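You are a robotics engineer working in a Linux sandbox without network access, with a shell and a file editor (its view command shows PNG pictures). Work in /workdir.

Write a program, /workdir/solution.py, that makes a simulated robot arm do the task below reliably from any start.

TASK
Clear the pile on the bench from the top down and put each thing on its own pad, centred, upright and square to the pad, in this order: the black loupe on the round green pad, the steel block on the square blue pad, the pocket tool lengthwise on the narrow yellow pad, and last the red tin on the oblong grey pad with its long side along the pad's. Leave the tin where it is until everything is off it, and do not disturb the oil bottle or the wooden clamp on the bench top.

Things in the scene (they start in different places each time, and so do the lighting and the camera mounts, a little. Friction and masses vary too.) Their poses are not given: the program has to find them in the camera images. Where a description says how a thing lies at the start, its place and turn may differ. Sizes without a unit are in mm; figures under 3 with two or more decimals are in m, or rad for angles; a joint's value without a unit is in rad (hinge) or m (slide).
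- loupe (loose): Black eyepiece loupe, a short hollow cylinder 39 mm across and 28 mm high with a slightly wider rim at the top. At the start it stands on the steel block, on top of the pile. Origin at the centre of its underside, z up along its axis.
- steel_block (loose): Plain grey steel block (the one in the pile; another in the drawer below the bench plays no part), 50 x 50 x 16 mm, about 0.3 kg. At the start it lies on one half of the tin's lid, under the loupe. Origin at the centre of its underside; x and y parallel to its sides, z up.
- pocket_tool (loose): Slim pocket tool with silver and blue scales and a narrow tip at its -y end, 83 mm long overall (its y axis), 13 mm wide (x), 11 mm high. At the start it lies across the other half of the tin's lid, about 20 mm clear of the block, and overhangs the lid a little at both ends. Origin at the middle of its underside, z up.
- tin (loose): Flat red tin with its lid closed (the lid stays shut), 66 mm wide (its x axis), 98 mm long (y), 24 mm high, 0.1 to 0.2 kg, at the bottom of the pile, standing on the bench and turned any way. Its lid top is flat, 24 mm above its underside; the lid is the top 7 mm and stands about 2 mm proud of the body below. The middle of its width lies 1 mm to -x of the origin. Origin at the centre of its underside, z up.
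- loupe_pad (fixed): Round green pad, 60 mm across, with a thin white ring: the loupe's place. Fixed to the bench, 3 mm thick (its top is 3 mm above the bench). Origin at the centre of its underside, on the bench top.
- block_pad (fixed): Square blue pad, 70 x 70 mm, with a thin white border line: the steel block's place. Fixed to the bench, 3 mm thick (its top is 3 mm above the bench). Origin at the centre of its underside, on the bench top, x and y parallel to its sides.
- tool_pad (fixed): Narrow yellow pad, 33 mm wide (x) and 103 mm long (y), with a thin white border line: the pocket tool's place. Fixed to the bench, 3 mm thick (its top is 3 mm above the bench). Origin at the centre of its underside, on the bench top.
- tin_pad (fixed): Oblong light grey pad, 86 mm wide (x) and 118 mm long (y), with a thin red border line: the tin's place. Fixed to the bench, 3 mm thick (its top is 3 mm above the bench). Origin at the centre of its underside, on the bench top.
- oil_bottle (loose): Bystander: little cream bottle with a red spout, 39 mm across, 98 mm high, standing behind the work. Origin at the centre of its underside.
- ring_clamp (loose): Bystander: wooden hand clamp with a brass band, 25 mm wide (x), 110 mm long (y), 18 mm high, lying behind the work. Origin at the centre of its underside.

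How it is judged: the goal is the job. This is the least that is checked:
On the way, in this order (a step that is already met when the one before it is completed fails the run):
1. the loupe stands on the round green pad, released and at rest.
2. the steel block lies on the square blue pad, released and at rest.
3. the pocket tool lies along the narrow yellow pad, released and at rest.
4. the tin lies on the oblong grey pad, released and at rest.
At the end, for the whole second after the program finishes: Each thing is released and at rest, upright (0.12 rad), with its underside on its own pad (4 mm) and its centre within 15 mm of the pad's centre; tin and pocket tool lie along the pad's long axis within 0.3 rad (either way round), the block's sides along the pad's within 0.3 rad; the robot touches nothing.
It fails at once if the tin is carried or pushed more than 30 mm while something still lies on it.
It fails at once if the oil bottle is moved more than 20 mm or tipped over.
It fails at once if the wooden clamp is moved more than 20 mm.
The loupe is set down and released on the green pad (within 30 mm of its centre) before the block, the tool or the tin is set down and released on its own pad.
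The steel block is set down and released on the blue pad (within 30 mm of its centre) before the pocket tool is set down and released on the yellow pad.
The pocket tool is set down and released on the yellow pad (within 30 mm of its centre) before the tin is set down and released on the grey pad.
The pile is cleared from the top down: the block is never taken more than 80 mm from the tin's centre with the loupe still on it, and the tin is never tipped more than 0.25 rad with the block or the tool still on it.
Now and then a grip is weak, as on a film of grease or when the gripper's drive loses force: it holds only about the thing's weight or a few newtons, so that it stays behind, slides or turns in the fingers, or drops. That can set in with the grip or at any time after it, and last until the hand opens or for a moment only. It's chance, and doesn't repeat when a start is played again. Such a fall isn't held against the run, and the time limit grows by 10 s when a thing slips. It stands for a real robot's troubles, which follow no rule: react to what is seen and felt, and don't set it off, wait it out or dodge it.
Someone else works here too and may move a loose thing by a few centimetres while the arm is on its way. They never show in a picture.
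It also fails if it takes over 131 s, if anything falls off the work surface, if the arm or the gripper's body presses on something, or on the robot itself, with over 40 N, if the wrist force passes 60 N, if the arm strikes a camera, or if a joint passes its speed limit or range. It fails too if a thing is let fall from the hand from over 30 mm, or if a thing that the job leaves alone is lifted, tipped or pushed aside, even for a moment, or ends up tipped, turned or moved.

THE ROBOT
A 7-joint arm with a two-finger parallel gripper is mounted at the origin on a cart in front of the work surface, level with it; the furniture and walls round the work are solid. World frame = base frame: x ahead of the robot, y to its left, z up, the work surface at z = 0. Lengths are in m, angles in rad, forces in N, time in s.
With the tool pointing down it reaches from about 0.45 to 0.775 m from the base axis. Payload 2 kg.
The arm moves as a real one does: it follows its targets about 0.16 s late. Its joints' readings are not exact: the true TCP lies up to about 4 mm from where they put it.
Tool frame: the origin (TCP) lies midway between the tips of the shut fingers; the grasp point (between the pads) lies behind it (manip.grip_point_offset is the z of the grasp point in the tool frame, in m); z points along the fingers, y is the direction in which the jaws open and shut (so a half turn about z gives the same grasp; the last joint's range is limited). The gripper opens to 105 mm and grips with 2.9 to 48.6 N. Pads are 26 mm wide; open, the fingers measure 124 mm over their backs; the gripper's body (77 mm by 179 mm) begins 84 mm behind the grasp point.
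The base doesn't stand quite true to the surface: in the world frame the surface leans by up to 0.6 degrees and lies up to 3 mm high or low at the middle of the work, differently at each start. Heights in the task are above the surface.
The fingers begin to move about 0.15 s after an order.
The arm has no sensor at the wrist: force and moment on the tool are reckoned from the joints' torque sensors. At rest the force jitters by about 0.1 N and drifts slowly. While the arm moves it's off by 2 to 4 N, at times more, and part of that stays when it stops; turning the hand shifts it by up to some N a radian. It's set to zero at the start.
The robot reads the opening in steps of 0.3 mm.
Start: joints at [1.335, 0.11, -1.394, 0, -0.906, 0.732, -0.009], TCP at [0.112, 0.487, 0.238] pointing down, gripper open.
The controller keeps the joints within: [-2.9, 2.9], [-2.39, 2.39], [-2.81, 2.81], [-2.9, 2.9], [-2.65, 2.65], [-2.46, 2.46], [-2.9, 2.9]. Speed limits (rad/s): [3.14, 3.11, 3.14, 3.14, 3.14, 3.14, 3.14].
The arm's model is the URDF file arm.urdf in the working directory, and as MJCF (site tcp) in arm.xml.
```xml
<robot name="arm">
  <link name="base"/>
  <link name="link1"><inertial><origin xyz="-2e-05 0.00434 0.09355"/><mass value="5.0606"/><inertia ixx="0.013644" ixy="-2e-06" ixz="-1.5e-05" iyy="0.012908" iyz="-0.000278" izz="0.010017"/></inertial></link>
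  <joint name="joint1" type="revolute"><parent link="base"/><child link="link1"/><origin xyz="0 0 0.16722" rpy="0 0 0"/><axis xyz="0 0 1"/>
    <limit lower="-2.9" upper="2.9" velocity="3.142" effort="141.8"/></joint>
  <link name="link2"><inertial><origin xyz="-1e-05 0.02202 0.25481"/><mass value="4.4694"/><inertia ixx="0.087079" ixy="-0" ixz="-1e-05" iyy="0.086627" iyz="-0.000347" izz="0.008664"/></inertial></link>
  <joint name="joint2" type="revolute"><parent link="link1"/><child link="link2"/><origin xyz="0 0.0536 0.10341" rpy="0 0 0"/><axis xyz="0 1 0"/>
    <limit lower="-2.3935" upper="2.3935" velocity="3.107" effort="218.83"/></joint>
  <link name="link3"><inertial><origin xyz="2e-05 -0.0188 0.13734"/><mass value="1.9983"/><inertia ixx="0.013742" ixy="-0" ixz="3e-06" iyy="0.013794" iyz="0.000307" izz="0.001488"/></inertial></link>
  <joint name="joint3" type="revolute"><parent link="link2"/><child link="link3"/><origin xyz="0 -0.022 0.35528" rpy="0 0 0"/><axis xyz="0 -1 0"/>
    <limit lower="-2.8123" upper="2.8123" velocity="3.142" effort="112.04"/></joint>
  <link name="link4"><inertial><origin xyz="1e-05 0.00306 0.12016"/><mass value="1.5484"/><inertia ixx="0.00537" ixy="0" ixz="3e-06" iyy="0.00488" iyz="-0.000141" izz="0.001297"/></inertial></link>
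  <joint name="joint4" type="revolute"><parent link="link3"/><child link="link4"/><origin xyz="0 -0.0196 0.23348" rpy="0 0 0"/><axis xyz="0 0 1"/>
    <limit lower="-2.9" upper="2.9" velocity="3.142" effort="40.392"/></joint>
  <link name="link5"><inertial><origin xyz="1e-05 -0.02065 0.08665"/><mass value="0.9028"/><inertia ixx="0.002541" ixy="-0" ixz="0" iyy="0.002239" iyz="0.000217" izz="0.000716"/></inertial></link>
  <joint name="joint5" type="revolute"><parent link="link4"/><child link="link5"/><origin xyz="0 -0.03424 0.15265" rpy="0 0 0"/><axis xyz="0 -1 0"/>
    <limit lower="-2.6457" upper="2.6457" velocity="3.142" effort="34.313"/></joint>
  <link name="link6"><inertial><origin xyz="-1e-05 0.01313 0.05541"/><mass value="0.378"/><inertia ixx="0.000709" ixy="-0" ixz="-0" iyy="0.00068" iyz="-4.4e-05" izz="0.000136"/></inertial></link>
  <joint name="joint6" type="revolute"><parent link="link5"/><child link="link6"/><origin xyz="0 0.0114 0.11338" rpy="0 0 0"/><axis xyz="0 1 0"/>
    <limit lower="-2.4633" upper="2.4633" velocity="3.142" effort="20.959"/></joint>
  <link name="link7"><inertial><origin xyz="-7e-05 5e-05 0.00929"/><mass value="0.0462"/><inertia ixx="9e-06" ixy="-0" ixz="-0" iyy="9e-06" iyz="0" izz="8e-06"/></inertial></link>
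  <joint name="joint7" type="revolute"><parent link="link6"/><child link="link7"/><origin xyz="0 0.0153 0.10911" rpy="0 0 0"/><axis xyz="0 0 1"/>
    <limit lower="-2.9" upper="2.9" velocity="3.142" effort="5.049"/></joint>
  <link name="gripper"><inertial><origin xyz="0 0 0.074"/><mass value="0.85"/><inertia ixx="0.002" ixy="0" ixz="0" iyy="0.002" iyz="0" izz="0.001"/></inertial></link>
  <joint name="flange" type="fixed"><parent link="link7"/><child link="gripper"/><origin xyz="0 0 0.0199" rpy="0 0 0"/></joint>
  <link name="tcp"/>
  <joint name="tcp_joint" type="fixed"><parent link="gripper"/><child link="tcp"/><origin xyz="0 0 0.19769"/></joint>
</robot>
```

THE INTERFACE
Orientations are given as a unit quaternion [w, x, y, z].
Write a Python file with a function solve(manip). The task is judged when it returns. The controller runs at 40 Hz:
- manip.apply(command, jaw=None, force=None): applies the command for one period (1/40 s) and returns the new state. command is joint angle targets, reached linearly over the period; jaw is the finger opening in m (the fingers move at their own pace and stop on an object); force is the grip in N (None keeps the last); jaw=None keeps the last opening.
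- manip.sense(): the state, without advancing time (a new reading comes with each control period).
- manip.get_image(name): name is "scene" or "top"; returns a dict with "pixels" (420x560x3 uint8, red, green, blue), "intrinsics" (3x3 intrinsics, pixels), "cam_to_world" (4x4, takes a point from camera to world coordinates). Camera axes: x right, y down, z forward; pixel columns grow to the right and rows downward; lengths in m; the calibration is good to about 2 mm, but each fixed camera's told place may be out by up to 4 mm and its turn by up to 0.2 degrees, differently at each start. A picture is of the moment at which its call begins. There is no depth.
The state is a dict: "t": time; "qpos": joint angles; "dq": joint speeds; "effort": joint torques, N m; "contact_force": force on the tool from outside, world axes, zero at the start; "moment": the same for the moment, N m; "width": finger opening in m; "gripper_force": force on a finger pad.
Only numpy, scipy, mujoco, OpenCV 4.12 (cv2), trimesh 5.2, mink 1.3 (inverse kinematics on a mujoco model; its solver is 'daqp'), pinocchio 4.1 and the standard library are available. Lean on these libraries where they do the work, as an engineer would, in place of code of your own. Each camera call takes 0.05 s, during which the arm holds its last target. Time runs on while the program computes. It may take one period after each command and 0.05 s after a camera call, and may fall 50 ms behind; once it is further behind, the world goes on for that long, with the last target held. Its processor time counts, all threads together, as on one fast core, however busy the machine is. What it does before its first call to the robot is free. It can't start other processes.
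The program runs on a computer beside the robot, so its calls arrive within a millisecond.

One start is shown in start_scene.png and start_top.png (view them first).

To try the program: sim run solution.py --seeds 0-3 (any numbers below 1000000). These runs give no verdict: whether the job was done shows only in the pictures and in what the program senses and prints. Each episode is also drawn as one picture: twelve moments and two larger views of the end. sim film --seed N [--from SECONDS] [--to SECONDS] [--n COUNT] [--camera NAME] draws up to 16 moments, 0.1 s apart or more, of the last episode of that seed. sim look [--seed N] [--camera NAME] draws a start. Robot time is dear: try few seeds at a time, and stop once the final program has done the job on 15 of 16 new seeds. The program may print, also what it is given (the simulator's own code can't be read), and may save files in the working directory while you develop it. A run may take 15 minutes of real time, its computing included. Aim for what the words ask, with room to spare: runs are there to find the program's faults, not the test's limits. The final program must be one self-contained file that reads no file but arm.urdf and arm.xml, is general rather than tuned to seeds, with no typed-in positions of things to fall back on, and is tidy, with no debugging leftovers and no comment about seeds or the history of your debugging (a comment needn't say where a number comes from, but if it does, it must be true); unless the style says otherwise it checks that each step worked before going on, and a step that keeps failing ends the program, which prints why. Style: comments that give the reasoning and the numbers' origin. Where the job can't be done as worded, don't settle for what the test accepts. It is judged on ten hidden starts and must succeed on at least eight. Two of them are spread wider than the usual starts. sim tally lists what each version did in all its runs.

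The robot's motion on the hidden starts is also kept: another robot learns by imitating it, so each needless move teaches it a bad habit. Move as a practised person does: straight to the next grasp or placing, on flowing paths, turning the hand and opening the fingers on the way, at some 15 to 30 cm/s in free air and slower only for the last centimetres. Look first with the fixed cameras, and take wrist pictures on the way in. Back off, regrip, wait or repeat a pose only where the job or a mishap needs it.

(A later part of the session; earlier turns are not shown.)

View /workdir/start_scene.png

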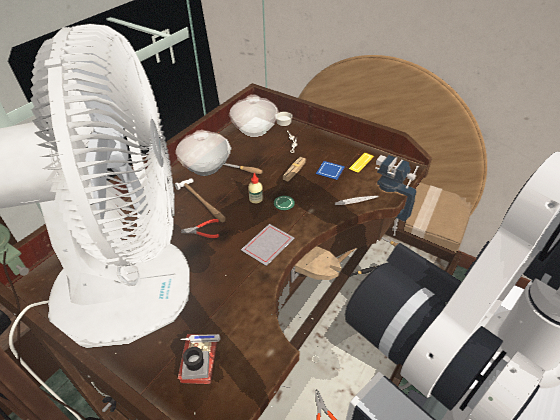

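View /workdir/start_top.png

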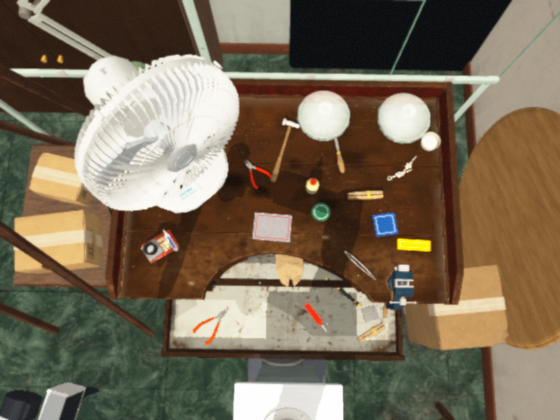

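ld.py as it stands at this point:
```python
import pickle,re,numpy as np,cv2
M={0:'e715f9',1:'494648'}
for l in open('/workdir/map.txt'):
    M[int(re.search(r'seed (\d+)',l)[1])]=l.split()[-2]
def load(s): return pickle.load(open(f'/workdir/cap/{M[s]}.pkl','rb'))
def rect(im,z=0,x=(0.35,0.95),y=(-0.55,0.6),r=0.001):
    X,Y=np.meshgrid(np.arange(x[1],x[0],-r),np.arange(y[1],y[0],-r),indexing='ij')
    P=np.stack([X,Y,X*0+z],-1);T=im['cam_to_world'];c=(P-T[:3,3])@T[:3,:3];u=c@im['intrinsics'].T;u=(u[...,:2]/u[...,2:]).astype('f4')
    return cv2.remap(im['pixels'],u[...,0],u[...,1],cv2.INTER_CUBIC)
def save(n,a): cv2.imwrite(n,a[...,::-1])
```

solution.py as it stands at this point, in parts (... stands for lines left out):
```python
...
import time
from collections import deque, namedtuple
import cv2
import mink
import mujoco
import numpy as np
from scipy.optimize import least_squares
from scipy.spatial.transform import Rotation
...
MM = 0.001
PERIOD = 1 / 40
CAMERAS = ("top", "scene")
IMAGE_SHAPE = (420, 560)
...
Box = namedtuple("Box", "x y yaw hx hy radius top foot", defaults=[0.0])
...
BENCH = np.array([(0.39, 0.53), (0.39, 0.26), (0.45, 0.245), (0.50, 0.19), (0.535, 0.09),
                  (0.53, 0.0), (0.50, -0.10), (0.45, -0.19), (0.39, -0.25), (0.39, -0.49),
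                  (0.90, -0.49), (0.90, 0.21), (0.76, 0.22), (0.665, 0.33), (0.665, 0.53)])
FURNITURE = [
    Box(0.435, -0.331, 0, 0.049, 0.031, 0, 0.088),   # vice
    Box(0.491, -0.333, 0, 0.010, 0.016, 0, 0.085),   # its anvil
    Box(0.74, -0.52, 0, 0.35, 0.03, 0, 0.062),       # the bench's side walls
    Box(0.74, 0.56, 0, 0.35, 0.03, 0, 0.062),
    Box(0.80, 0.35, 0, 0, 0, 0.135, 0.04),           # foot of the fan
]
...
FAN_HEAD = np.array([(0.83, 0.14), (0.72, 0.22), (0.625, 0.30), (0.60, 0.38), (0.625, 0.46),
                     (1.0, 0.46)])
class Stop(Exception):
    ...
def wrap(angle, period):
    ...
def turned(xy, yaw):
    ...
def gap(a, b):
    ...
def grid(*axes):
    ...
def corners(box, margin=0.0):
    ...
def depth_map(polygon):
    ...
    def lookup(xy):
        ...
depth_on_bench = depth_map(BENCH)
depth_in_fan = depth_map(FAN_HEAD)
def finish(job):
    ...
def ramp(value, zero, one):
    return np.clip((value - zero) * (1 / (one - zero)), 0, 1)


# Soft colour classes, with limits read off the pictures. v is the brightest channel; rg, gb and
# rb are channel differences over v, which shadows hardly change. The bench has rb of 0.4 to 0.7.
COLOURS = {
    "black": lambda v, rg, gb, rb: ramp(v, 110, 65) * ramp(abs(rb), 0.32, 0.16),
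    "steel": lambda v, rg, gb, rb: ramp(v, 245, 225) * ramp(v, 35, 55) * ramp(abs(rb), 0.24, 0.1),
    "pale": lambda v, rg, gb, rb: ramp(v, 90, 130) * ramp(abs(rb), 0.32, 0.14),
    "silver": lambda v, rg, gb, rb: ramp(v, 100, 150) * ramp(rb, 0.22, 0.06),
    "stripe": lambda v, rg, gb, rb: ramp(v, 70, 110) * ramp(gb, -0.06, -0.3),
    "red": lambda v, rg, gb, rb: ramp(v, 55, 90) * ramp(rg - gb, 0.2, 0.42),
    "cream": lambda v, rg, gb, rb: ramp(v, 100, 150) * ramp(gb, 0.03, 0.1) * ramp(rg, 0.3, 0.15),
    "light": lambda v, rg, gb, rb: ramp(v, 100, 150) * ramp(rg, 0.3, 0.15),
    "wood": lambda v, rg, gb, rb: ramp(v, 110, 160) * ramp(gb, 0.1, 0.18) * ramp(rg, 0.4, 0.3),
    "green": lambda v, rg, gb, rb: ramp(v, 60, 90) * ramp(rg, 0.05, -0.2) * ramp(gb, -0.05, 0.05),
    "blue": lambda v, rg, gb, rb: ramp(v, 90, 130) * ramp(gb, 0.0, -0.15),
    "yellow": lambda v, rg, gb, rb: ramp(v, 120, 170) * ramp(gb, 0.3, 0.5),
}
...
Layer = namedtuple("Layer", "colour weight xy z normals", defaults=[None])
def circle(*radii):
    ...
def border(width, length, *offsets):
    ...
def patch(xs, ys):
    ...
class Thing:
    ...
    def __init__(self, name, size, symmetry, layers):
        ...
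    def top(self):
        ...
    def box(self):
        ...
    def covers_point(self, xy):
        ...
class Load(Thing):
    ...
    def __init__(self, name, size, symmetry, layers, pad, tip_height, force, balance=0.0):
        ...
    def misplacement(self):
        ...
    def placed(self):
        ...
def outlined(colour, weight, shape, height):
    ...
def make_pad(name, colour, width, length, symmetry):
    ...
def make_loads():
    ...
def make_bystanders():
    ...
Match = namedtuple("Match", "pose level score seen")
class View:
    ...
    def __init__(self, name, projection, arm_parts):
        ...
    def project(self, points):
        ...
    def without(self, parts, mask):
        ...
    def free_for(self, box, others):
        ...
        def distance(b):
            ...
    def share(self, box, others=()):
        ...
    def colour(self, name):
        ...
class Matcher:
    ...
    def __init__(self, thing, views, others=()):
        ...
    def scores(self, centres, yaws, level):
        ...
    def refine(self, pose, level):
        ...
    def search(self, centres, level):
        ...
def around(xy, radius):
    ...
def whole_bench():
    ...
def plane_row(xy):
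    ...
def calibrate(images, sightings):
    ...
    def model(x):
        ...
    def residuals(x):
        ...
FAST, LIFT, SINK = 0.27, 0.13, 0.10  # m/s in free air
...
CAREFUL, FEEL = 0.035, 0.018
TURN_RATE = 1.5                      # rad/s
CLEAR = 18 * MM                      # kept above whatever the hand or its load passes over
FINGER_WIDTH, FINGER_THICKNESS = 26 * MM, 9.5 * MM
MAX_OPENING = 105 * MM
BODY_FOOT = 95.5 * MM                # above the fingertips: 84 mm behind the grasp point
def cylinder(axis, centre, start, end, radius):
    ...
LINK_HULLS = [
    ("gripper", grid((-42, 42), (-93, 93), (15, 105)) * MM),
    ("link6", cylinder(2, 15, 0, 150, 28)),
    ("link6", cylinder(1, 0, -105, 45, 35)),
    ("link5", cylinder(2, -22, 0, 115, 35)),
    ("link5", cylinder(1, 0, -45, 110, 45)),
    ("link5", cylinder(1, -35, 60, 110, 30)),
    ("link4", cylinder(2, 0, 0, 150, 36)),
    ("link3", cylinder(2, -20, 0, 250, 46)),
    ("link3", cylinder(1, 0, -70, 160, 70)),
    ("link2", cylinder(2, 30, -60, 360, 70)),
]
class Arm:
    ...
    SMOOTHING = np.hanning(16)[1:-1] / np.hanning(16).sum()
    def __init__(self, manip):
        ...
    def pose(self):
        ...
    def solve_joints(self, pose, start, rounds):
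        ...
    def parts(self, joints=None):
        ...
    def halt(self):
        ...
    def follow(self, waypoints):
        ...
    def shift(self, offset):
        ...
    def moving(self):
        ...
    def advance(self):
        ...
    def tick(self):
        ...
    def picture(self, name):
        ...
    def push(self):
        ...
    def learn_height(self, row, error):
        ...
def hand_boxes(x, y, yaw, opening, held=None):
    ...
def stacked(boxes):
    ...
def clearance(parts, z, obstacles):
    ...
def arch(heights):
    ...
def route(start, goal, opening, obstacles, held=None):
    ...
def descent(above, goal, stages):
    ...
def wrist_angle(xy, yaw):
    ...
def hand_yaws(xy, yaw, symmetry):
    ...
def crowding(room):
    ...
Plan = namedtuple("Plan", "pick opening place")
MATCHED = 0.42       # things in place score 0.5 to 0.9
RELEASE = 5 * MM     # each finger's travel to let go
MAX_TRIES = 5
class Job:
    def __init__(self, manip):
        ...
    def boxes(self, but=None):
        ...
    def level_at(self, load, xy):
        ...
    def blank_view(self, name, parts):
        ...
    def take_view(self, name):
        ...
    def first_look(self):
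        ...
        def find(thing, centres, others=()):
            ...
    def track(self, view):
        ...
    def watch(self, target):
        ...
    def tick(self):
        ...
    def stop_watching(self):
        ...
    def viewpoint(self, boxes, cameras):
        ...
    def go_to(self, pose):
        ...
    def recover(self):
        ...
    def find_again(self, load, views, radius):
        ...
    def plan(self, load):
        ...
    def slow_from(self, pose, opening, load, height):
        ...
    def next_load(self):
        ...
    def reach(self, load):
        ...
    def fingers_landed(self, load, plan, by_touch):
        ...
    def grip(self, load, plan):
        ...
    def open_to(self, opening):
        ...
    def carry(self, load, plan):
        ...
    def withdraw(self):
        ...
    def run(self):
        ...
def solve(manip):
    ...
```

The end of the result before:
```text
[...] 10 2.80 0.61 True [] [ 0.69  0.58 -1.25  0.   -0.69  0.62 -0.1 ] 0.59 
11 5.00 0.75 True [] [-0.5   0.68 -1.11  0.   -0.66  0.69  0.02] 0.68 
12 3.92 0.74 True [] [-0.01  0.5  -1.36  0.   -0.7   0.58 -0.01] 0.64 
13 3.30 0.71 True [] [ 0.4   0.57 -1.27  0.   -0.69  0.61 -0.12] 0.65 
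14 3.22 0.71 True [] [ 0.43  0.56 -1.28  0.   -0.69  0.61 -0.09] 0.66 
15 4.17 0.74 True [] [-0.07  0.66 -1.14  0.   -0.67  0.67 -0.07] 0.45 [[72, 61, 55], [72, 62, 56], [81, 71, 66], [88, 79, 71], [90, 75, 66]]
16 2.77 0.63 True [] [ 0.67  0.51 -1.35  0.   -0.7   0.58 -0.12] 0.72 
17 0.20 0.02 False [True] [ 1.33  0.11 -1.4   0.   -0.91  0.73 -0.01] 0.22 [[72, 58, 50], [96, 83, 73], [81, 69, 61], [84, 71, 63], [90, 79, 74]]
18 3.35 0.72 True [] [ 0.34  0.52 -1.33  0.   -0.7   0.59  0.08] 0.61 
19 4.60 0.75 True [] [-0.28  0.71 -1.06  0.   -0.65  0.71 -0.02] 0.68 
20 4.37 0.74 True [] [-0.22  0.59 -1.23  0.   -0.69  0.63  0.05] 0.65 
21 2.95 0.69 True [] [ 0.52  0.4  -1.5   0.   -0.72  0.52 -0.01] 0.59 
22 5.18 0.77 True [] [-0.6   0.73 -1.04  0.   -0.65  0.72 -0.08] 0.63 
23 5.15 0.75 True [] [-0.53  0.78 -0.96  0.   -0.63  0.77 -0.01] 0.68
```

```bash
cd /workdir; sed -i 's/ramp(v, 110, 65) \* ramp(abs(rb), 0.32, 0.16)/ramp(v, 120, 80) * ramp(abs(rb), 0.38, 0.22)/' solution.py; python t2.py | grep loupe; cat solution.py hook.py > dev.py; time sim run dev.py --seeds 0-2
```

```text
loupe [1.32 0.63 0.  ] [0.86 0.79 0.  ] [2.99 2.17 0.  ] [0.51 0.56] [0.71 0.68]
seed 0: ran (28.3 s, 0.35 s of it while the program computed)
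  peaks (forces smoothed over 0.04 s; joint_speed as a share of its limit): {'wrist_N': 15.93, 'joint_speed': 0.6}
  printed:
    pile [547. 240.  70.] plane [-0. -0.  2.]
    4.1 grip loupe True w=37.6 F=15.0 pick [ 543.  209.   49. 1833.] open 71
         touch rel err -2.0
    8.2   put [ 483. -418.   12.  785.] off [0. 0.]
    12.2 grip steel block True w=49.8 F=30.0 pick [ 547.  214.   32. 1628.] open 68
         touch rel err 0.1
    14.7   put [ 704.  -20.   10. 1729.] off [ 2. -0.]
         touch abs err 3.5
    17.9 grip pocket tool True w=12.8 F=20.0 pick [ 549.  273.   26. 1708.] open 45
         touch rel err -0.2
    20.1   put [ 656.  108.    5. 2910.] off [0. 1.]
    22.5 grip tin True w=63.8 F=25.0 pick [ 546.  238.    9. 3217.] open 98
         touch rel err -0.0
    26.0   put [ 581. -313.   12. 2800.] off [ 2. -0.]
    26.05-26.18 top sees pocket tool change [ 2. -6. -6.] lost=False hand [ -72. -415.   11.]
    26.75-26.82 scene sees tin change [  1.  -5. -12.] lost=False hand [ 1. -1. 87.]
    loupe: 3.3 mm from its pad's centre, turned 0.00 rad
    steel block: 3.6 mm from its pad's centre, turned 0.02 rad
    pocket tool: 6.5 mm from its pad's centre, turned 0.01 rad
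    tin: 5.9 mm from its pad's centre, turned 0.01 rad
    log e715f9 t=26.9 views 27
seed 1: ran (10.98 s, 0.33 s of it while the program computed)
  peaks (forces smoothed over 0.04 s; joint_speed as a share of its limit): {'wrist_N': 27.11, 'joint_speed': 0.47}
  printed:
    pile [ 603. -308.  240.] plane [ 0. -3.  4.]
    5.7 grip loupe True w=37.6 F=15.0 pick [ 595. -282.   49. 1047.] open 71
    6.5   put [ 524. -274.   12. 1047.] off [30. -4.]
    the fingers met something above the loupe
    7.9 RECOVER ['loupe']
    stopped: cannot find the loupe lying upright on the bench
    log 494648 t=9.5 views 16
seed 2: ran (26.92 s, 0.15 s of it while the program computed)
  peaks (forces smoothed over 0.04 s; joint_speed as a share of its limit): {'wrist_N': 26.45, 'joint_speed': 0.66}
  printed:
    pile [ 642.  -21. 1171.] plane [-1. -0.  5.]
    4.8 grip loupe True w=37.6 F=15.0 pick [ 664.  -35.   49. 1571.] open 71
    7.1   put [ 491.  278.   12. 2094.] off [ 1. -1.]
    10.0 grip steel block True w=49.8 F=30.0 pick [ 663.  -33.   32. 1286.] open 82
         touch rel err -0.3
    12.3   put [ 626. -290.   10. 1263.] off [ 1. -0.]
         touch abs err 0.6
    15.5 grip pocket tool True w=12.8 F=20.0 pick [ 615.    0.   26. 2798.] open 45
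         touch rel err -0.3
    18.1   put [ 529. -317.    5. 3243.] off [4. 0.]
    21.9 grip tin True w=63.8 F=25.0 pick [ 643.  -22.    9. 1170.] open 98
         touch rel err 0.1
    24.4   put [ 634.  173.   12. 2857.] off [2. 0.]
    25.20-25.38 scene sees tin change [ 5. -4. 10.] lost=False hand [-33. -44.  82.]
    loupe: 4.0 mm from its pad's centre, turned 0.00 rad
    steel block: 2.3 mm from its pad's centre, turned 0.02 rad
    pocket tool: 6.2 mm from its pad's centre, turned 0.02 rad
    tin: 7.1 mm from its pad's centre, turned 0.01 rad
    log 9ebdc5 t=25.5 views 29
seed 0 drawn, picture: /workdir/pics/film_31_0.png
seed 1 drawn, picture: /workdir/pics/film_31_1.png
seed 2 drawn, picture: /workdir/pics/film_31_2.png
3 run

real	1m5.241s
user	0m0.025s
sys	0m0.005s
```

View /workdir/pics/film_31_0.png

```bash
cd /workdir; cat > tr.py <<'E'
from ld import *
import sys
L=pickle.load(open(f'logs/{M.get(int(sys.argv[1])) if sys.argv[1].isdigit() and len(sys.argv[1])<5 else sys.argv[1]}.pkl','rb'));a,b=map(float,sys.argv[2:4]);k=int(sys.argv[4]) if len(sys.argv)>4 else 1
np.set_printoptions(precision=1,suppress=True,linewidth=200)
for s,p,l,j in [x for x in L['tick'] if a<=x[0]['t']<=b][::k]: print('%.3f'%s['t'],p[:3]*1e3,'%.2f'%p[3],'lead',l[:3]*1e3,s['contact_force'],'w %.1f F %.1f jaw %.0f'%(s['width']*1e3,s['gripper_force'],j*1e3))
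E
python tr.py 1 5.0 8 2; echo; python tr.py 0 16.7 18.4 2; echo; python tr.py 2 6.0 7.5 2
```

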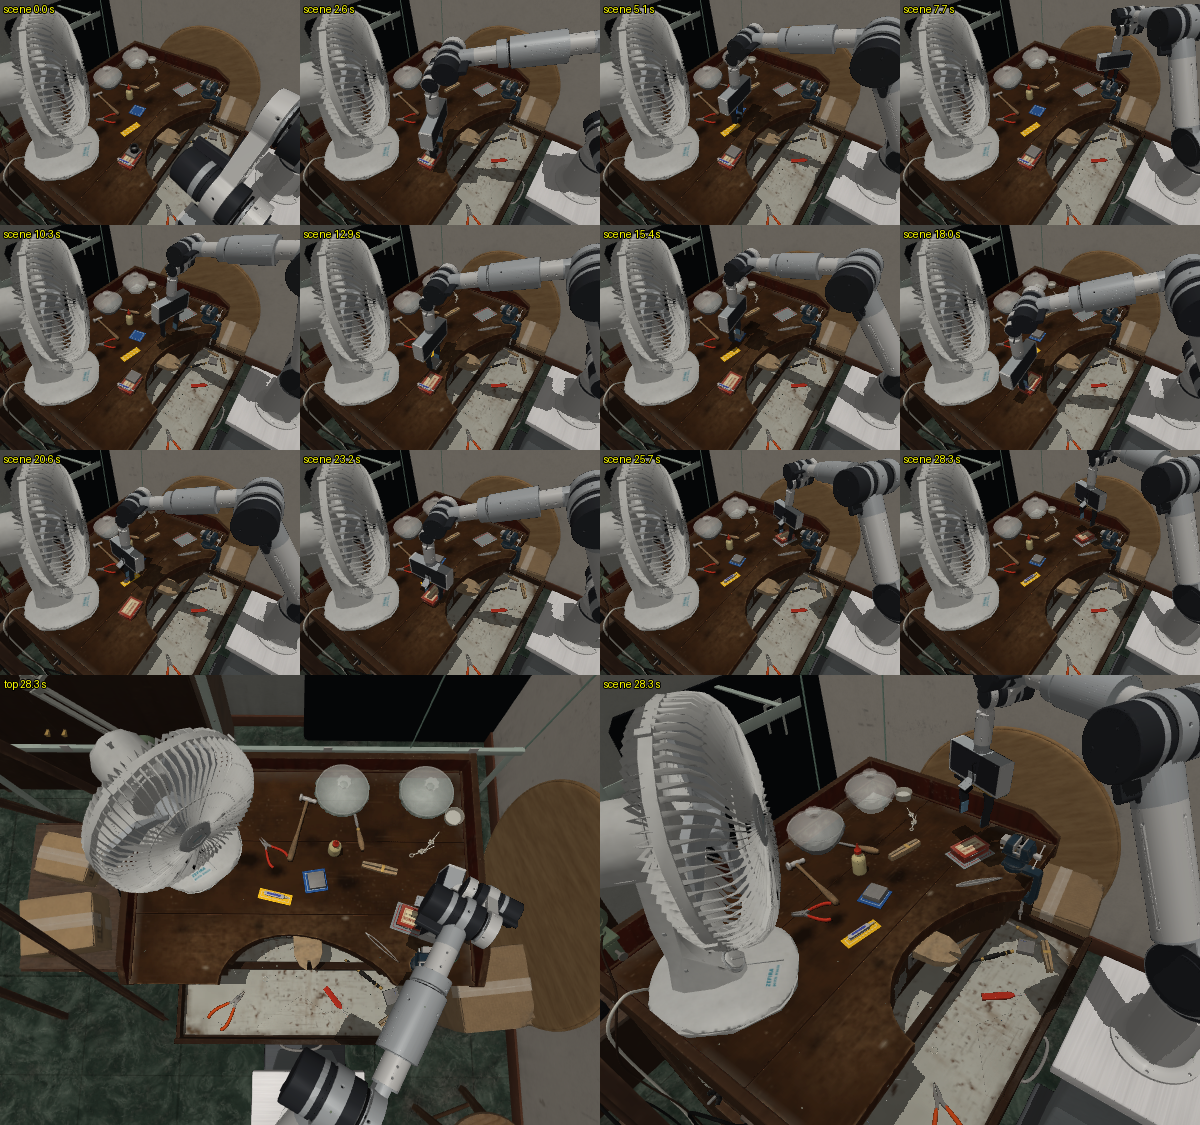

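```text
5.008 [ 595.6 -282.1   54.8] 1.05 lead [ 595.2 -282.    49. ] [-4.   1.2  0.5] w 70.9 F 0.0 jaw 71
5.058 [ 595.4 -282.1   53. ] 1.05 lead [ 595.2 -282.    49. ] [-4.1  1.7  0.6] w 70.9 F 0.0 jaw 71
5.108 [ 595.3 -282.1   51.5] 1.05 lead [ 595.2 -282.    49. ] [-3.8  1.9  1. ] w 70.9 F 0.0 jaw 71
5.158 [ 595.2 -282.    50.4] 1.05 lead [ 595.2 -282.    49. ] [-3.7  2.2  1.4] w 70.9 F 0.0 jaw 71
5.208 [ 595.1 -282.    49.7] 1.05 lead [ 595.2 -282.    49. ] [-3.5  2.4  1.4] w 70.9 F 0.0 jaw 0
5.258 [ 595.2 -282.    49.3] 1.05 lead [ 595.2 -282.    49. ] [-3.7  2.7  1.5] w 70.9 F 0.0 jaw 0
5.308 [ 595.2 -282.    49.2] 1.05 lead [ 595.2 -282.    49. ] [-3.7  2.7  1.5] w 70.9 F 0.0 jaw 0
5.358 [ 595.3 -282.1   49.2] 1.05 lead [ 595.2 -282.    49. ] [-3.6  2.7  1.6] w 69.7 F 0.0 jaw 0
5.408 [ 595.3 -282.1   49.2] 1.05 lead [ 595.2 -282.    49. ] [-3.7  2.5  1.6] w 64.1 F 0.0 jaw 0
5.458 [ 595.3 -282.1   49.2] 1.05 lead [ 595.2 -282.    49. ] [-3.7  2.6  1.6] w 56.3 F 0.0 jaw 0
5.508 [ 595.3 -282.1   49.2] 1.05 lead [ 595.2 -282.    49. ] [-3.7  2.6  1.7] w 47.9 F 0.0 jaw 0
5.558 [ 595.3 -282.1   49.2] 1.05 lead [ 595.2 -282.    49. ] [-3.6  2.2  1.7] w 39.5 F 0.0 jaw 0
5.608 [ 595.3 -282.1   49.1] 1.05 lead [ 595.2 -282.    49. ] [-3.8  2.6  2. ] w 37.6 F 15.0 jaw 0
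5.658 [ 595.3 -282.    49.1] 1.05 lead [ 595.2 -282.    49. ] [-4.   2.6  2. ] w 37.6 F 15.0 jaw 0
5.708 [ 595.3 -282.    49.1] 1.05 lead [ 595.2 -282.    55.5] [-3.9  2.6  1.9] w 37.6 F 15.0 jaw 0
5.758 [ 595.3 -282.    49.1] 1.05 lead [ 595.2 -282.    62. ] [-3.8  2.8  1.8] w 37.6 F 15.0 jaw 0
5.808 [ 595.3 -282.    49.1] 1.05 lead [ 592.1 -281.6   67. ] [-4.   2.6  1.6] w 37.6 F 4.7 jaw 0
5.858 [ 595.3 -282.    49.1] 1.05 lead [ 578.7 -280.1   67. ] [-3.9  2.6  1.5] w 37.9 F 3.9 jaw 0
5.908 [ 595.3 -282.    49.1] 1.05 lead [ 565.3 -278.6   67. ] [-3.9  2.7  1.5] w 37.9 F 3.9 jaw 0
5.958 [ 595.3 -282.    49.2] 1.05 lead [ 551.9 -277.1   67. ] [-4.1  2.7  0.6] w 37.9 F 3.9 jaw 0
6.008 [ 595.  -282.1   51.1] 1.05 lead [ 540.3 -275.8   63.8] [-3.7  2.3  0.3] w 37.9 F 3.9 jaw 0
6.058 [ 592.5 -281.9   54.7] 1.05 lead [ 533.6 -275.    52.1] [-1.6  2.   0.5] w 37.9 F 3.9 jaw 0
6.108 [ 586.4 -280.9   58.6] 1.05 lead [ 526.9 -274.3   40.4] [-3.3  2.9 -0.2] w 37.9 F 3.9 jaw 0
6.158 [ 578.7 -280.2   61.6] 1.05 lead [ 524.4 -274.    32.9] [-3.9  2.6 -0.5] w 37.3 F 15.0 jaw 0
6.208 [ 569.4 -279.4   62.8] 1.05 lead [ 524.4 -274.    27.9] [-4.9  2.5  0.4] w 37.3 F 15.0 jaw 0
6.258 [ 559.2 -278.4   61.8] 1.05 lead [ 524.4 -274.    24.9] [-5.1  3.2  0.5] w 37.3 F 15.0 jaw 0
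6.308 [ 550.3 -277.7   58.9] 1.05 lead [ 554.3 -277.9   60.4] [-3.2  6.  15.1] w 37.3 F 15.0 jaw 48
6.358 [ 542.9 -277.    55.5] 1.04 lead [ 554.3 -277.9   60.4] [-8.9  0.8  2.8] w 37.3 F 15.0 jaw 48
6.408 [ 541.5 -276.5   55. ] 1.04 lead [ 554.3 -277.9   60.4] [-8.1  3.   3.4] w 37.3 F 15.0 jaw 48
6.458 [ 544.7 -278.2   56.8] 1.04 lead [ 554.3 -277.9   60.4] [-4.5  2.4 -0.7] w 38.6 F 0.0 jaw 48
6.508 [ 548.6 -280.2   58.6] 1.04 lead [ 554.3 -277.9   60.4] [-2.8  1.1 -0.4] w 43.9 F 0.1 jaw 48
6.558 [ 551.  -281.2   59.7] 1.04 lead [ 554.3 -277.9   60.2] [-2.4  2.5 -0.4] w 46.3 F 0.0 jaw 63
6.608 [ 552.2 -281.2   60. ] 1.04 lead [ 554.3 -277.9   59.9] [-2.6  2.3 -0.6] w 47.3 F 0.0 jaw 63
6.658 [ 552.7 -280.6   60. ] 1.04 lead [ 554.3 -277.9   59.7] [-2.8  2.7 -0.3] w 47.6 F 0.0 jaw 63
6.708 [ 553.1 -280.    60. ] 1.05 lead [ 554.3 -277.9   59.5] [-3.5  2.6  0.1] w 51.3 F 0.0 jaw 63
6.758 [ 553.4 -279.5   60. ] 1.07 lead [ 554.3 -277.9   59.3] [-3.2  1.9  0. ] w 57.8 F 0.0 jaw 63
6.808 [ 553.6 -279.1   60. ] 1.10 lead [ 554.3 -277.9   59. ] [-2.3  2.8  0.2] w 61.3 F 0.0 jaw 63
6.858 [ 553.7 -279.    59.9] 1.14 lead [ 554.3 -277.9   58.8] [-2.6  3.1 -0.2] w 62.5 F 0.0 jaw 63
6.908 [ 553.7 -278.9   59.8] 1.19 lead [ 554.3 -277.8   58.6] [-3.1  2.2 -0.7] w 62.8 F 0.0 jaw 63
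6.958 [ 553.7 -278.8   59.7] 1.26 lead [ 554.3 -277.8   58.3] [-2.2  2.4  0.6] w 62.8 F 0.0 jaw 63
7.008 [ 553.6 -278.8   59.6] 1.33 lead [ 554.3 -277.8   58.1] [-2.   1.4  0.7] w 62.8 F 0.0 jaw 63
7.058 [ 553.6 -278.8   59.5] 1.40 lead [ 554.2 -277.8   55.4] [-1.8  0.3 -0.3] w 63.1 F 0.0 jaw 63
7.108 [ 553.6 -278.8   59.3] 1.47 lead [ 554.2 -277.8   50.4] [-3.5  0.9  0. ] w 63.1 F 0.0 jaw 63
7.158 [ 553.5 -278.7   59.2] 1.54 lead [ 554.2 -277.8   45.4] [-3.9  0.8 -0.4] w 63.1 F 0.0 jaw 63
7.208 [ 553.5 -278.7   59. ] 1.62 lead [ 554.2 -277.8   40.4] [-3.9 -0.1  0.3] w 63.1 F 0.0 jaw 63
7.258 [ 553.3 -278.6   58.6] 1.68 lead [ 554.2 -277.8   36.4] [-3.4  0.2  0. ] w 63.1 F 0.0 jaw 63
7.308 [ 553.1 -278.5   57.7] 1.73 lead [ 554.2 -277.8   34.7] [-3.8  0.5  0.9] w 63.1 F 0.0 jaw 63
7.358 [ 553.4 -278.6   56.2] 1.77 lead [ 554.2 -277.8   32.9] [-3.6 -0.2  1.2] w 63.1 F 0.0 jaw 63
7.408 [ 554.1 -279.    53.9] 1.79 lead [ 554.2 -277.8   31.2] [-3.1 -0.1  1.6] w 63.1 F 0.0 jaw 63
7.458 [ 554.5 -279.2   50.4] 1.81 lead [ 554.2 -277.8   29.4] [-3.9  0.4  0.5] w 63.1 F 0.0 jaw 63
7.508 [ 554.6 -279.3   46.1] 1.82 lead [ 554.2 -277.8   27.7] [-3.6  0.6  0.9] w 63.1 F 0.0 jaw 63
7.558 [ 554.2 -279.1   41.8] 1.82 lead [ 554.2 -277.8   25.9] [-3.3  0.4  0.5] w 63.1 F 0.0 jaw 63
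7.608 [ 553.7 -278.7   37.9] 1.83 lead [ 554.2 -277.8   24.2] [-3.1  1.1 -0.3] w 63.1 F 0.0 jaw 63
7.658 [ 553.6 -278.3   34.9] 1.83 lead [ 554.2 -277.8   22.4] [-2.3  0.2 -0.1] w 63.1 F 0.0 jaw 63
7.708 [ 553.7 -278.    32.5] 1.83 lead [ 554.2 -277.8   20.7] [-1.7  0.7  0.5] w 63.1 F 0.0 jaw 63
7.758 [ 554.  -277.9   30.5] 1.83 lead [ 554.2 -277.8   18.9] [-1.4  0.4  1.4] w 63.1 F 0.0 jaw 63
7.808 [ 554.2 -277.9   28.7] 1.83 lead [ 554.2 -277.8   17.2] [-1.5  0.5  1.3] w 63.1 F 0.0 jaw 63
7.858 [ 554.3 -277.8   27. ] 1.83 lead [ 554.2 -277.8   15.4] [-1.7  0.3  1. ] w 63.1 F 0.0 jaw 63
7.908 [ 554.3 -277.8   25.4] 1.83 lead [ 554.2 -277.8   13.7] [-5.1  2.4 18.9] w 63.1 F 9.7 jaw 63
7.958 [ 554.4 -277.9   25.3] 1.83 lead [ 554.3 -277.8   31.9] [-8.3  3.4 27.1] w 62.8 F 13.2 jaw 63

16.700 [550.8 272.3  38.5] 1.71 lead [549.4 273.4  27.6] [ 2.2 -2.  -1.3] w 45.1 F 0.0 jaw 45
16.750 [551.6 272.8  37. ] 1.71 lead [549.4 273.4  26.7] [ 2.4 -1.9 -1.3] w 45.1 F 0.0 jaw 45
16.800 [552.  273.2  35.4] 1.71 lead [549.4 273.4  25.8] [ 2.9 -2.3 -1.8] w 45.1 F 0.0 jaw 45
16.850 [551.7 273.3  33.6] 1.71 lead [549.4 273.4  24.9] [ 2.7 -2.2 -1.1] w 45.1 F 0.0 jaw 45
16.900 [551.1 273.2  31.8] 1.71 lead [549.4 273.4  24. ] [ 3.6 -3.  -1.1] w 45.1 F 0.0 jaw 45
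16.950 [550.5 273.2  30.2] 1.71 lead [549.4 273.4  23.1] [ 3.1 -3.7 -1.7] w 45.1 F 0.0 jaw 45
17.000 [550.2 273.2  28.9] 1.71 lead [549.4 273.4  22.2] [ 3.2 -3.8 -1.2] w 45.1 F 0.0 jaw 45
17.050 [550.  273.3  27.7] 1.71 lead [549.4 273.4  21.3] [ 3.2 -3.3 -0.4] w 45.1 F 0.0 jaw 45
17.100 [550.  273.3  24.4] 1.71 lead [550.  273.3  31. ] [ 1.4 -5.1 16.9] w 45.1 F 8.8 jaw 45
17.150 [550.  273.3  24.4] 1.71 lead [550.  273.3  31. ] [ 1.  -5.4 15.6] w 45.1 F 8.0 jaw 45
17.200 [550.  273.3  24.4] 1.71 lead [550.  273.3  31. ] [ 1.2 -5.4 15.6] w 45.1 F 8.0 jaw 45
17.250 [550.  273.3  24.5] 1.71 lead [550.  273.3  31. ] [ 3.4 -4.4  8.6] w 45.1 F 4.5 jaw 45
17.300 [550.  273.3  24.5] 1.71 lead [550.  273.3  31. ] [ 4.9 -4.2  4.7] w 45.1 F 2.6 jaw 45
17.350 [550.  273.3  24.5] 1.71 lead [550.  273.3  31. ] [ 5.6 -3.8  4.3] w 45.1 F 2.4 jaw 45
17.400 [549.9 273.3  24.5] 1.71 lead [550.  273.3  31. ] [ 5.4 -3.3  4.2] w 45.1 F 2.3 jaw 45
17.450 [549.6 273.2  24.5] 1.71 lead [550.  273.3  31. ] [ 4.  -3.3  0.5] w 45.1 F 0.6 jaw 45
17.500 [548.7 272.8  24.6] 1.71 lead [550.  273.3  26. ] [ 2.7 -4.5 -1.3] w 45.1 F 0.0 jaw 0
17.550 [548.5 272.7  24.7] 1.71 lead [550.  273.3  26. ] [ 2.9 -4.4 -1.5] w 45.1 F 0.0 jaw 0
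17.600 [548.6 272.7  24.7] 1.71 lead [550.  273.3  26. ] [ 2.6 -4.5 -1.5] w 45.1 F 0.0 jaw 0
17.650 [548.6 272.7  24.7] 1.71 lead [550.  273.3  26. ] [ 2.6 -4.6 -1.7] w 41.4 F 0.0 jaw 0
17.700 [548.5 272.7  24.7] 1.71 lead [550.  273.3  26. ] [ 2.5 -4.4 -1.7] w 34.2 F 0.0 jaw 0
17.750 [548.5 272.7  24.7] 1.71 lead [550.  273.3  26. ] [ 2.4 -4.3 -1.5] w 26.1 F 0.1 jaw 0
17.800 [548.6 272.7  24.8] 1.71 lead [550.  273.3  26. ] [ 2.8 -3.9 -1.4] w 17.7 F 0.2 jaw 0
17.850 [548.8 272.8  24.9] 1.71 lead [550.  273.3  26. ] [ 2.7 -4.4 -2.4] w 12.8 F 20.0 jaw 0
17.900 [549.  272.9  25. ] 1.71 lead [550.  273.3  26. ] [ 2.8 -4.1 -2.5] w 12.8 F 20.0 jaw 0
17.950 [549.3 273.1  25. ] 1.71 lead [550.  273.3  29.2] [ 2.8 -4.2 -2.1] w 12.8 F 20.0 jaw 0
18.000 [549.5 273.1  25.1] 1.71 lead [550.  273.3  35.7] [ 2.8 -4.1 -1.8] w 12.8 F 20.0 jaw 0
18.050 [549.6 273.2  25.2] 1.71 lead [550.  273.3  42.2] [ 3.2 -4.1 -1.8] w 12.8 F 20.0 jaw 0
18.100 [549.4 273.1  25.3] 1.71 lead [551.6 263.8  43.9] [ 2.9 -4.2 -2.1] w 12.8 F 20.0 jaw 0
18.150 [549.5 273.2  26. ] 1.71 lead [554.7 251.2  43.9] [ 3.1 -4.  -2.4] w 12.8 F 20.0 jaw 0
18.200 [550.  273.4  27.6] 1.71 lead [558.8 239.3  43.8] [ 2.4 -4.3 -3. ] w 12.8 F 20.0 jaw 0
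18.250 [550.5 273.6  30.4] 1.71 lead [563.8 227.9  43.8] [ 2.2 -4.1 -2.8] w 12.8 F 20.0 jaw 0
18.300 [550.2 273.3  34.1] 1.73 lead [569.6 217.1  43.7] [ 3.4 -3.4 -1.9] w 12.8 F 20.0 jaw 0
18.350 [550.8 271.2  37.8] 1.76 lead [576.1 206.7  43.7] [ 1.9 -3.5 -2.4] w 12.8 F 20.0 jaw 0
18.400 [553.1 266.4  41.5] 1.80 lead [583.1 196.7  43.6] [ 2.2 -2.6 -1.2] w 12.8 F 20.0 jaw 0

6.000 [582.1 146.   53. ] 1.86 lead [539.6 221.7  43.8] [-0.7 -1.  -0.5] w 37.6 F 15.0 jaw 0
6.050 [576.2 158.   51.5] 1.88 lead [531.8 232.5  42.4] [-1.3 -0.7 -0.6] w 37.6 F 15.0 jaw 0
6.100 [570.  169.9  50.1] 1.90 lead [523.5 243.1  41. ] [-0.4 -0.3 -1.4] w 37.6 F 15.0 jaw 0
6.150 [563.6 181.7  48.6] 1.92 lead [514.8 253.3  39.6] [ 0.3 -1.  -0.7] w 37.6 F 15.0 jaw 0
6.200 [556.9 193.3  47.2] 1.94 lead [505.7 263.2  38.2] [ 0.7 -1.6 -0.6] w 37.6 F 15.0 jaw 0
6.250 [549.9 204.8  45.7] 1.96 lead [496.2 272.7  36.8] [ 1.2 -2.1 -1. ] w 37.6 F 15.0 jaw 0
6.300 [542.5 216.   44.3] 1.98 lead [490.7 278.   33.8] [ 1.4 -3.6 -1.3] w 37.6 F 15.0 jaw 0
6.350 [534.7 226.9  42.9] 2.00 lead [490.7 278.   28.8] [-0.1 -2.3 -1.2] w 37.6 F 15.0 jaw 0
6.400 [526.6 237.5  41.4] 2.02 lead [490.7 278.   25.2] [-0.4 -1.1 -0.5] w 37.6 F 15.0 jaw 0
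6.450 [518.4 247.7  40. ] 2.04 lead [490.7 278.   23.5] [-1.9 -0.9 -0.6] w 37.6 F 15.0 jaw 0
6.500 [510.4 256.8  38.3] 2.05 lead [490.7 278.   21.7] [-2.4 -1.7 -1.3] w 37.6 F 15.0 jaw 0
6.550 [503.3 264.4  36.3] 2.07 lead [490.7 278.   20. ] [-1.4 -1.2 -0.5] w 37.6 F 15.0 jaw 0
6.600 [497.6 269.8  33.7] 2.08 lead [490.7 278.   18.2] [-2.1 -0.7 -0.7] w 37.6 F 15.0 jaw 0
6.650 [493.5 273.2  30.8] 2.09 lead [490.7 278.   16.7] [-1.7  0.1 -1.1] w 37.6 F 15.0 jaw 0
6.700 [491.2 274.9  28.8] 2.09 lead [490.7 278.   15.8] [-1.1 -1.2 -1.7] w 37.6 F 15.0 jaw 0
6.750 [490.9 276.1  27.5] 2.09 lead [490.7 278.   14.9] [ 0.1 -0.8 -1. ] w 37.6 F 15.0 jaw 0
6.800 [491.5 276.9  25.9] 2.09 lead [490.7 278.   14. ] [ 0.7 -1.3 -1.2] w 37.6 F 15.0 jaw 0
6.850 [491.9 277.2  23.9] 2.09 lead [490.7 278.   13.1] [ 0.6 -1.2 -0.5] w 37.6 F 15.0 jaw 0
6.900 [491.8 277.2  21.8] 2.09 lead [490.7 278.   12.2] [-1.9 -2.4 20.9] w 37.6 F 15.0 jaw 0
6.950 [491.9 277.3  21.3] 2.09 lead [491.8 277.2  21.8] [-3.2 -3.2 28.1] w 37.6 F 15.0 jaw 48
7.000 [492.  277.3  21.3] 2.09 lead [491.8 277.2  21.8] [-3.7 -3.3 26.4] w 37.6 F 15.0 jaw 48
7.050 [492.  277.3  21.3] 2.09 lead [491.8 277.2  21.8] [-3.7 -3.5 26.4] w 37.6 F 15.0 jaw 48
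7.100 [491.9 277.3  20.8] 2.09 lead [491.8 277.2  21.8] [ 0.  -0.9 -0.5] w 41.4 F 0.0 jaw 48
7.150 [491.7 277.2  20.7] 2.09 lead [491.8 277.2  28.3] [-0.9 -1.1 -1.5] w 45.4 F 0.0 jaw 48
7.250 [491.8 277.2  20.8] 2.09 lead [491.8 277.2  38.1] [-1.2 -0.6  0.1] w 47.3 F 0.0 jaw 48
7.300 [491.9 277.3  20.9] 2.09 lead [491.5 277.3  44.6] [-1.1 -0.6  0.3] w 47.6 F 0.0 jaw 48
7.350 [491.6 277.1  20.8] 2.09 lead [493.4 273.6  49.1] [-1.2 -0.1 -0. ] w 47.6 F 0.0 jaw 48
7.400 [490.6 276.6  21. ] 2.09 lead [499.9 261.8  49.6] [-1.   0.1 -0.6] w 47.6 F 0.0 jaw 48
7.450 [489.4 275.9  22.6] 2.09 lead [509.7 244.1  50.3] [-1.2 -0.4 -1.5] w 47.6 F 0.0 jaw 48
```

```bash
cd /workdir; python tr.py 2 4.7 5.8 2
cat > ov.py <<'E'
# overlay of final fits: ov.py out logs...
from ld import *
from solution import *
import sys
def getlog(a): return pickle.load(open(f'logs/{M.get(int(a)) if a.isdigit() and len(a)<5 else a}.pkl','rb'))
def crop(px,P,things,c,r=0.07,n=230):
    v=View('x',P,[]);p=v.project(np.r_[c[:2],0.01]);rr=np.hypot(*(v.project(np.r_[c[0]+r*.8,c[1]+r*.6*(P[2,2]>-.9),0.01])-p))*1.15;k=n/2/rr
    A=np.array([[k,0,n/2-k*p[0]],[0,k,n/2-k*p[1]]]);a=cv2.warpAffine(px,A,(n,n),flags=cv2.INTER_CUBIC)
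    for t in things:
        q=corners(t.box());q=q[len(q)//2:];cv2.polylines(a,[cv2.convexHull(((v.project(q)-p)*k+n/2).round().astype('i4'))],True,(0,255,0))
    return a
if __name__=='__main__':
  rows=[]
  for a in sys.argv[1:]:
    L=getlog(a);ls=make_loads();row=[]
    for l,(p,lv,_),pp in zip(ls,L['fin'],L['pads']):
        l.pose,l.level,l.pad.pose=p,lv,pp
        for c in CAMERAS:
            vs=[v for v in L['views'] if v[1]==c][-1:]
            px=L['end'][c]['pixels']
            row.append(crop(px,L['proj'][c],[l],pp))
    rows.append(np.hstack(row))
  save('z.png',np.vstack(rows))
E
python ov.py 0 1 2
```

View /workdir/z.png

```text
4.700 [664.2 -34.7  49.2] 1.57 lead [664.1 -34.6  49. ] [0.8 0.2 2.5] w 39.5 F 0.2 jaw 0
4.750 [664.2 -34.7  49.2] 1.57 lead [664.1 -34.6  49. ] [ 0.9 -1.1  2.4] w 37.6 F 15.0 jaw 0
4.800 [664.2 -34.7  49.2] 1.57 lead [664.1 -34.6  49. ] [ 1.  -1.1  2.5] w 37.6 F 15.0 jaw 0
4.850 [664.2 -34.7  49.2] 1.57 lead [664.1 -34.6  55.5] [ 1.1 -1.1  2.4] w 37.6 F 15.0 jaw 0
4.900 [664.2 -34.7  49.1] 1.57 lead [664.1 -34.6  62. ] [ 1.  -1.1  2.4] w 37.6 F 15.0 jaw 0
4.950 [664.2 -34.7  49.1] 1.57 lead [662.7 -31.9  67. ] [ 1.  -1.2  2.4] w 37.9 F 3.7 jaw 0
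5.000 [664.2 -34.7  49.1] 1.57 lead [656.3 -20.   67. ] [ 1.1 -1.2  2.3] w 38.3 F 2.4 jaw 0
5.050 [664.2 -34.7  49.1] 1.57 lead [650.2  -7.9  67. ] [ 1.  -1.2  2.4] w 38.3 F 2.2 jaw 0
5.100 [664.2 -34.7  49.2] 1.57 lead [644.4   4.2  67. ] [ 1.7 -1.3  1.7] w 38.3 F 2.2 jaw 0
5.150 [663.5 -34.7  50.4] 1.57 lead [638.7  16.5  67. ] [ 1.1 -1.5  1.1] w 38.3 F 2.2 jaw 0
5.200 [662.7 -34.1  54.1] 1.57 lead [633.2  28.8  66.4] [ 0.3 -2.5  1.2] w 38.3 F 2.2 jaw 0
5.250 [661.  -30.6  58.7] 1.58 lead [627.9  41.1  65. ] [ 0.3 -3.   1.1] w 38.3 F 2.2 jaw 0
5.300 [656.8 -23.5  62.5] 1.59 lead [622.6  53.5  63.7] [-1.1 -1.8  0.4] w 37.6 F 15.0 jaw 0
5.350 [651.8 -13.4  64.9] 1.60 lead [617.4  65.9  62.4] [-2.2 -1.8  0.9] w 37.6 F 15.0 jaw 0
5.400 [646.7  -1.8  66.1] 1.62 lead [612.3  78.3  61. ] [-1.4 -1.2  0.8] w 37.6 F 15.0 jaw 0
5.450 [641.3  10.3  66.4] 1.64 lead [607.1  90.6  59.6] [-1.4 -1.1 -1. ] w 37.6 F 15.0 jaw 0
5.500 [635.9  22.7  66. ] 1.66 lead [601.9 103.   58.2] [-1.7 -1.7 -0.1] w 37.6 F 15.0 jaw 0
5.550 [630.5  35.1  65.3] 1.68 lead [596.6 115.3  56.7] [-1.4 -1.7 -0.2] w 37.6 F 15.0 jaw 0
5.600 [625.1  47.5  64.2] 1.70 lead [591.1 127.6  55.3] [-0.8 -1.2 -0.9] w 37.6 F 15.0 jaw 0
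5.650 [619.8  59.9  63. ] 1.72 lead [585.6 139.8  53.9] [-0.7 -1.1 -0.4] w 37.6 F 15.0 jaw 0
5.700 [614.6  72.3  61.6] 1.74 lead [579.8 152.   52.4] [-0.2 -1.8  0.6] w 37.6 F 15.0 jaw 0
5.750 [609.4  84.7  60.2] 1.76 lead [573.8 164.   51. ] [-1.1 -2.2 -0.7] w 37.6 F 15.0 jaw 0
5.800 [604.1  97.   58.8] 1.78 lead [567.6 175.9  49.6] [-1.2 -1.5  0.3] w 37.6 F 15.0 jaw 0
```

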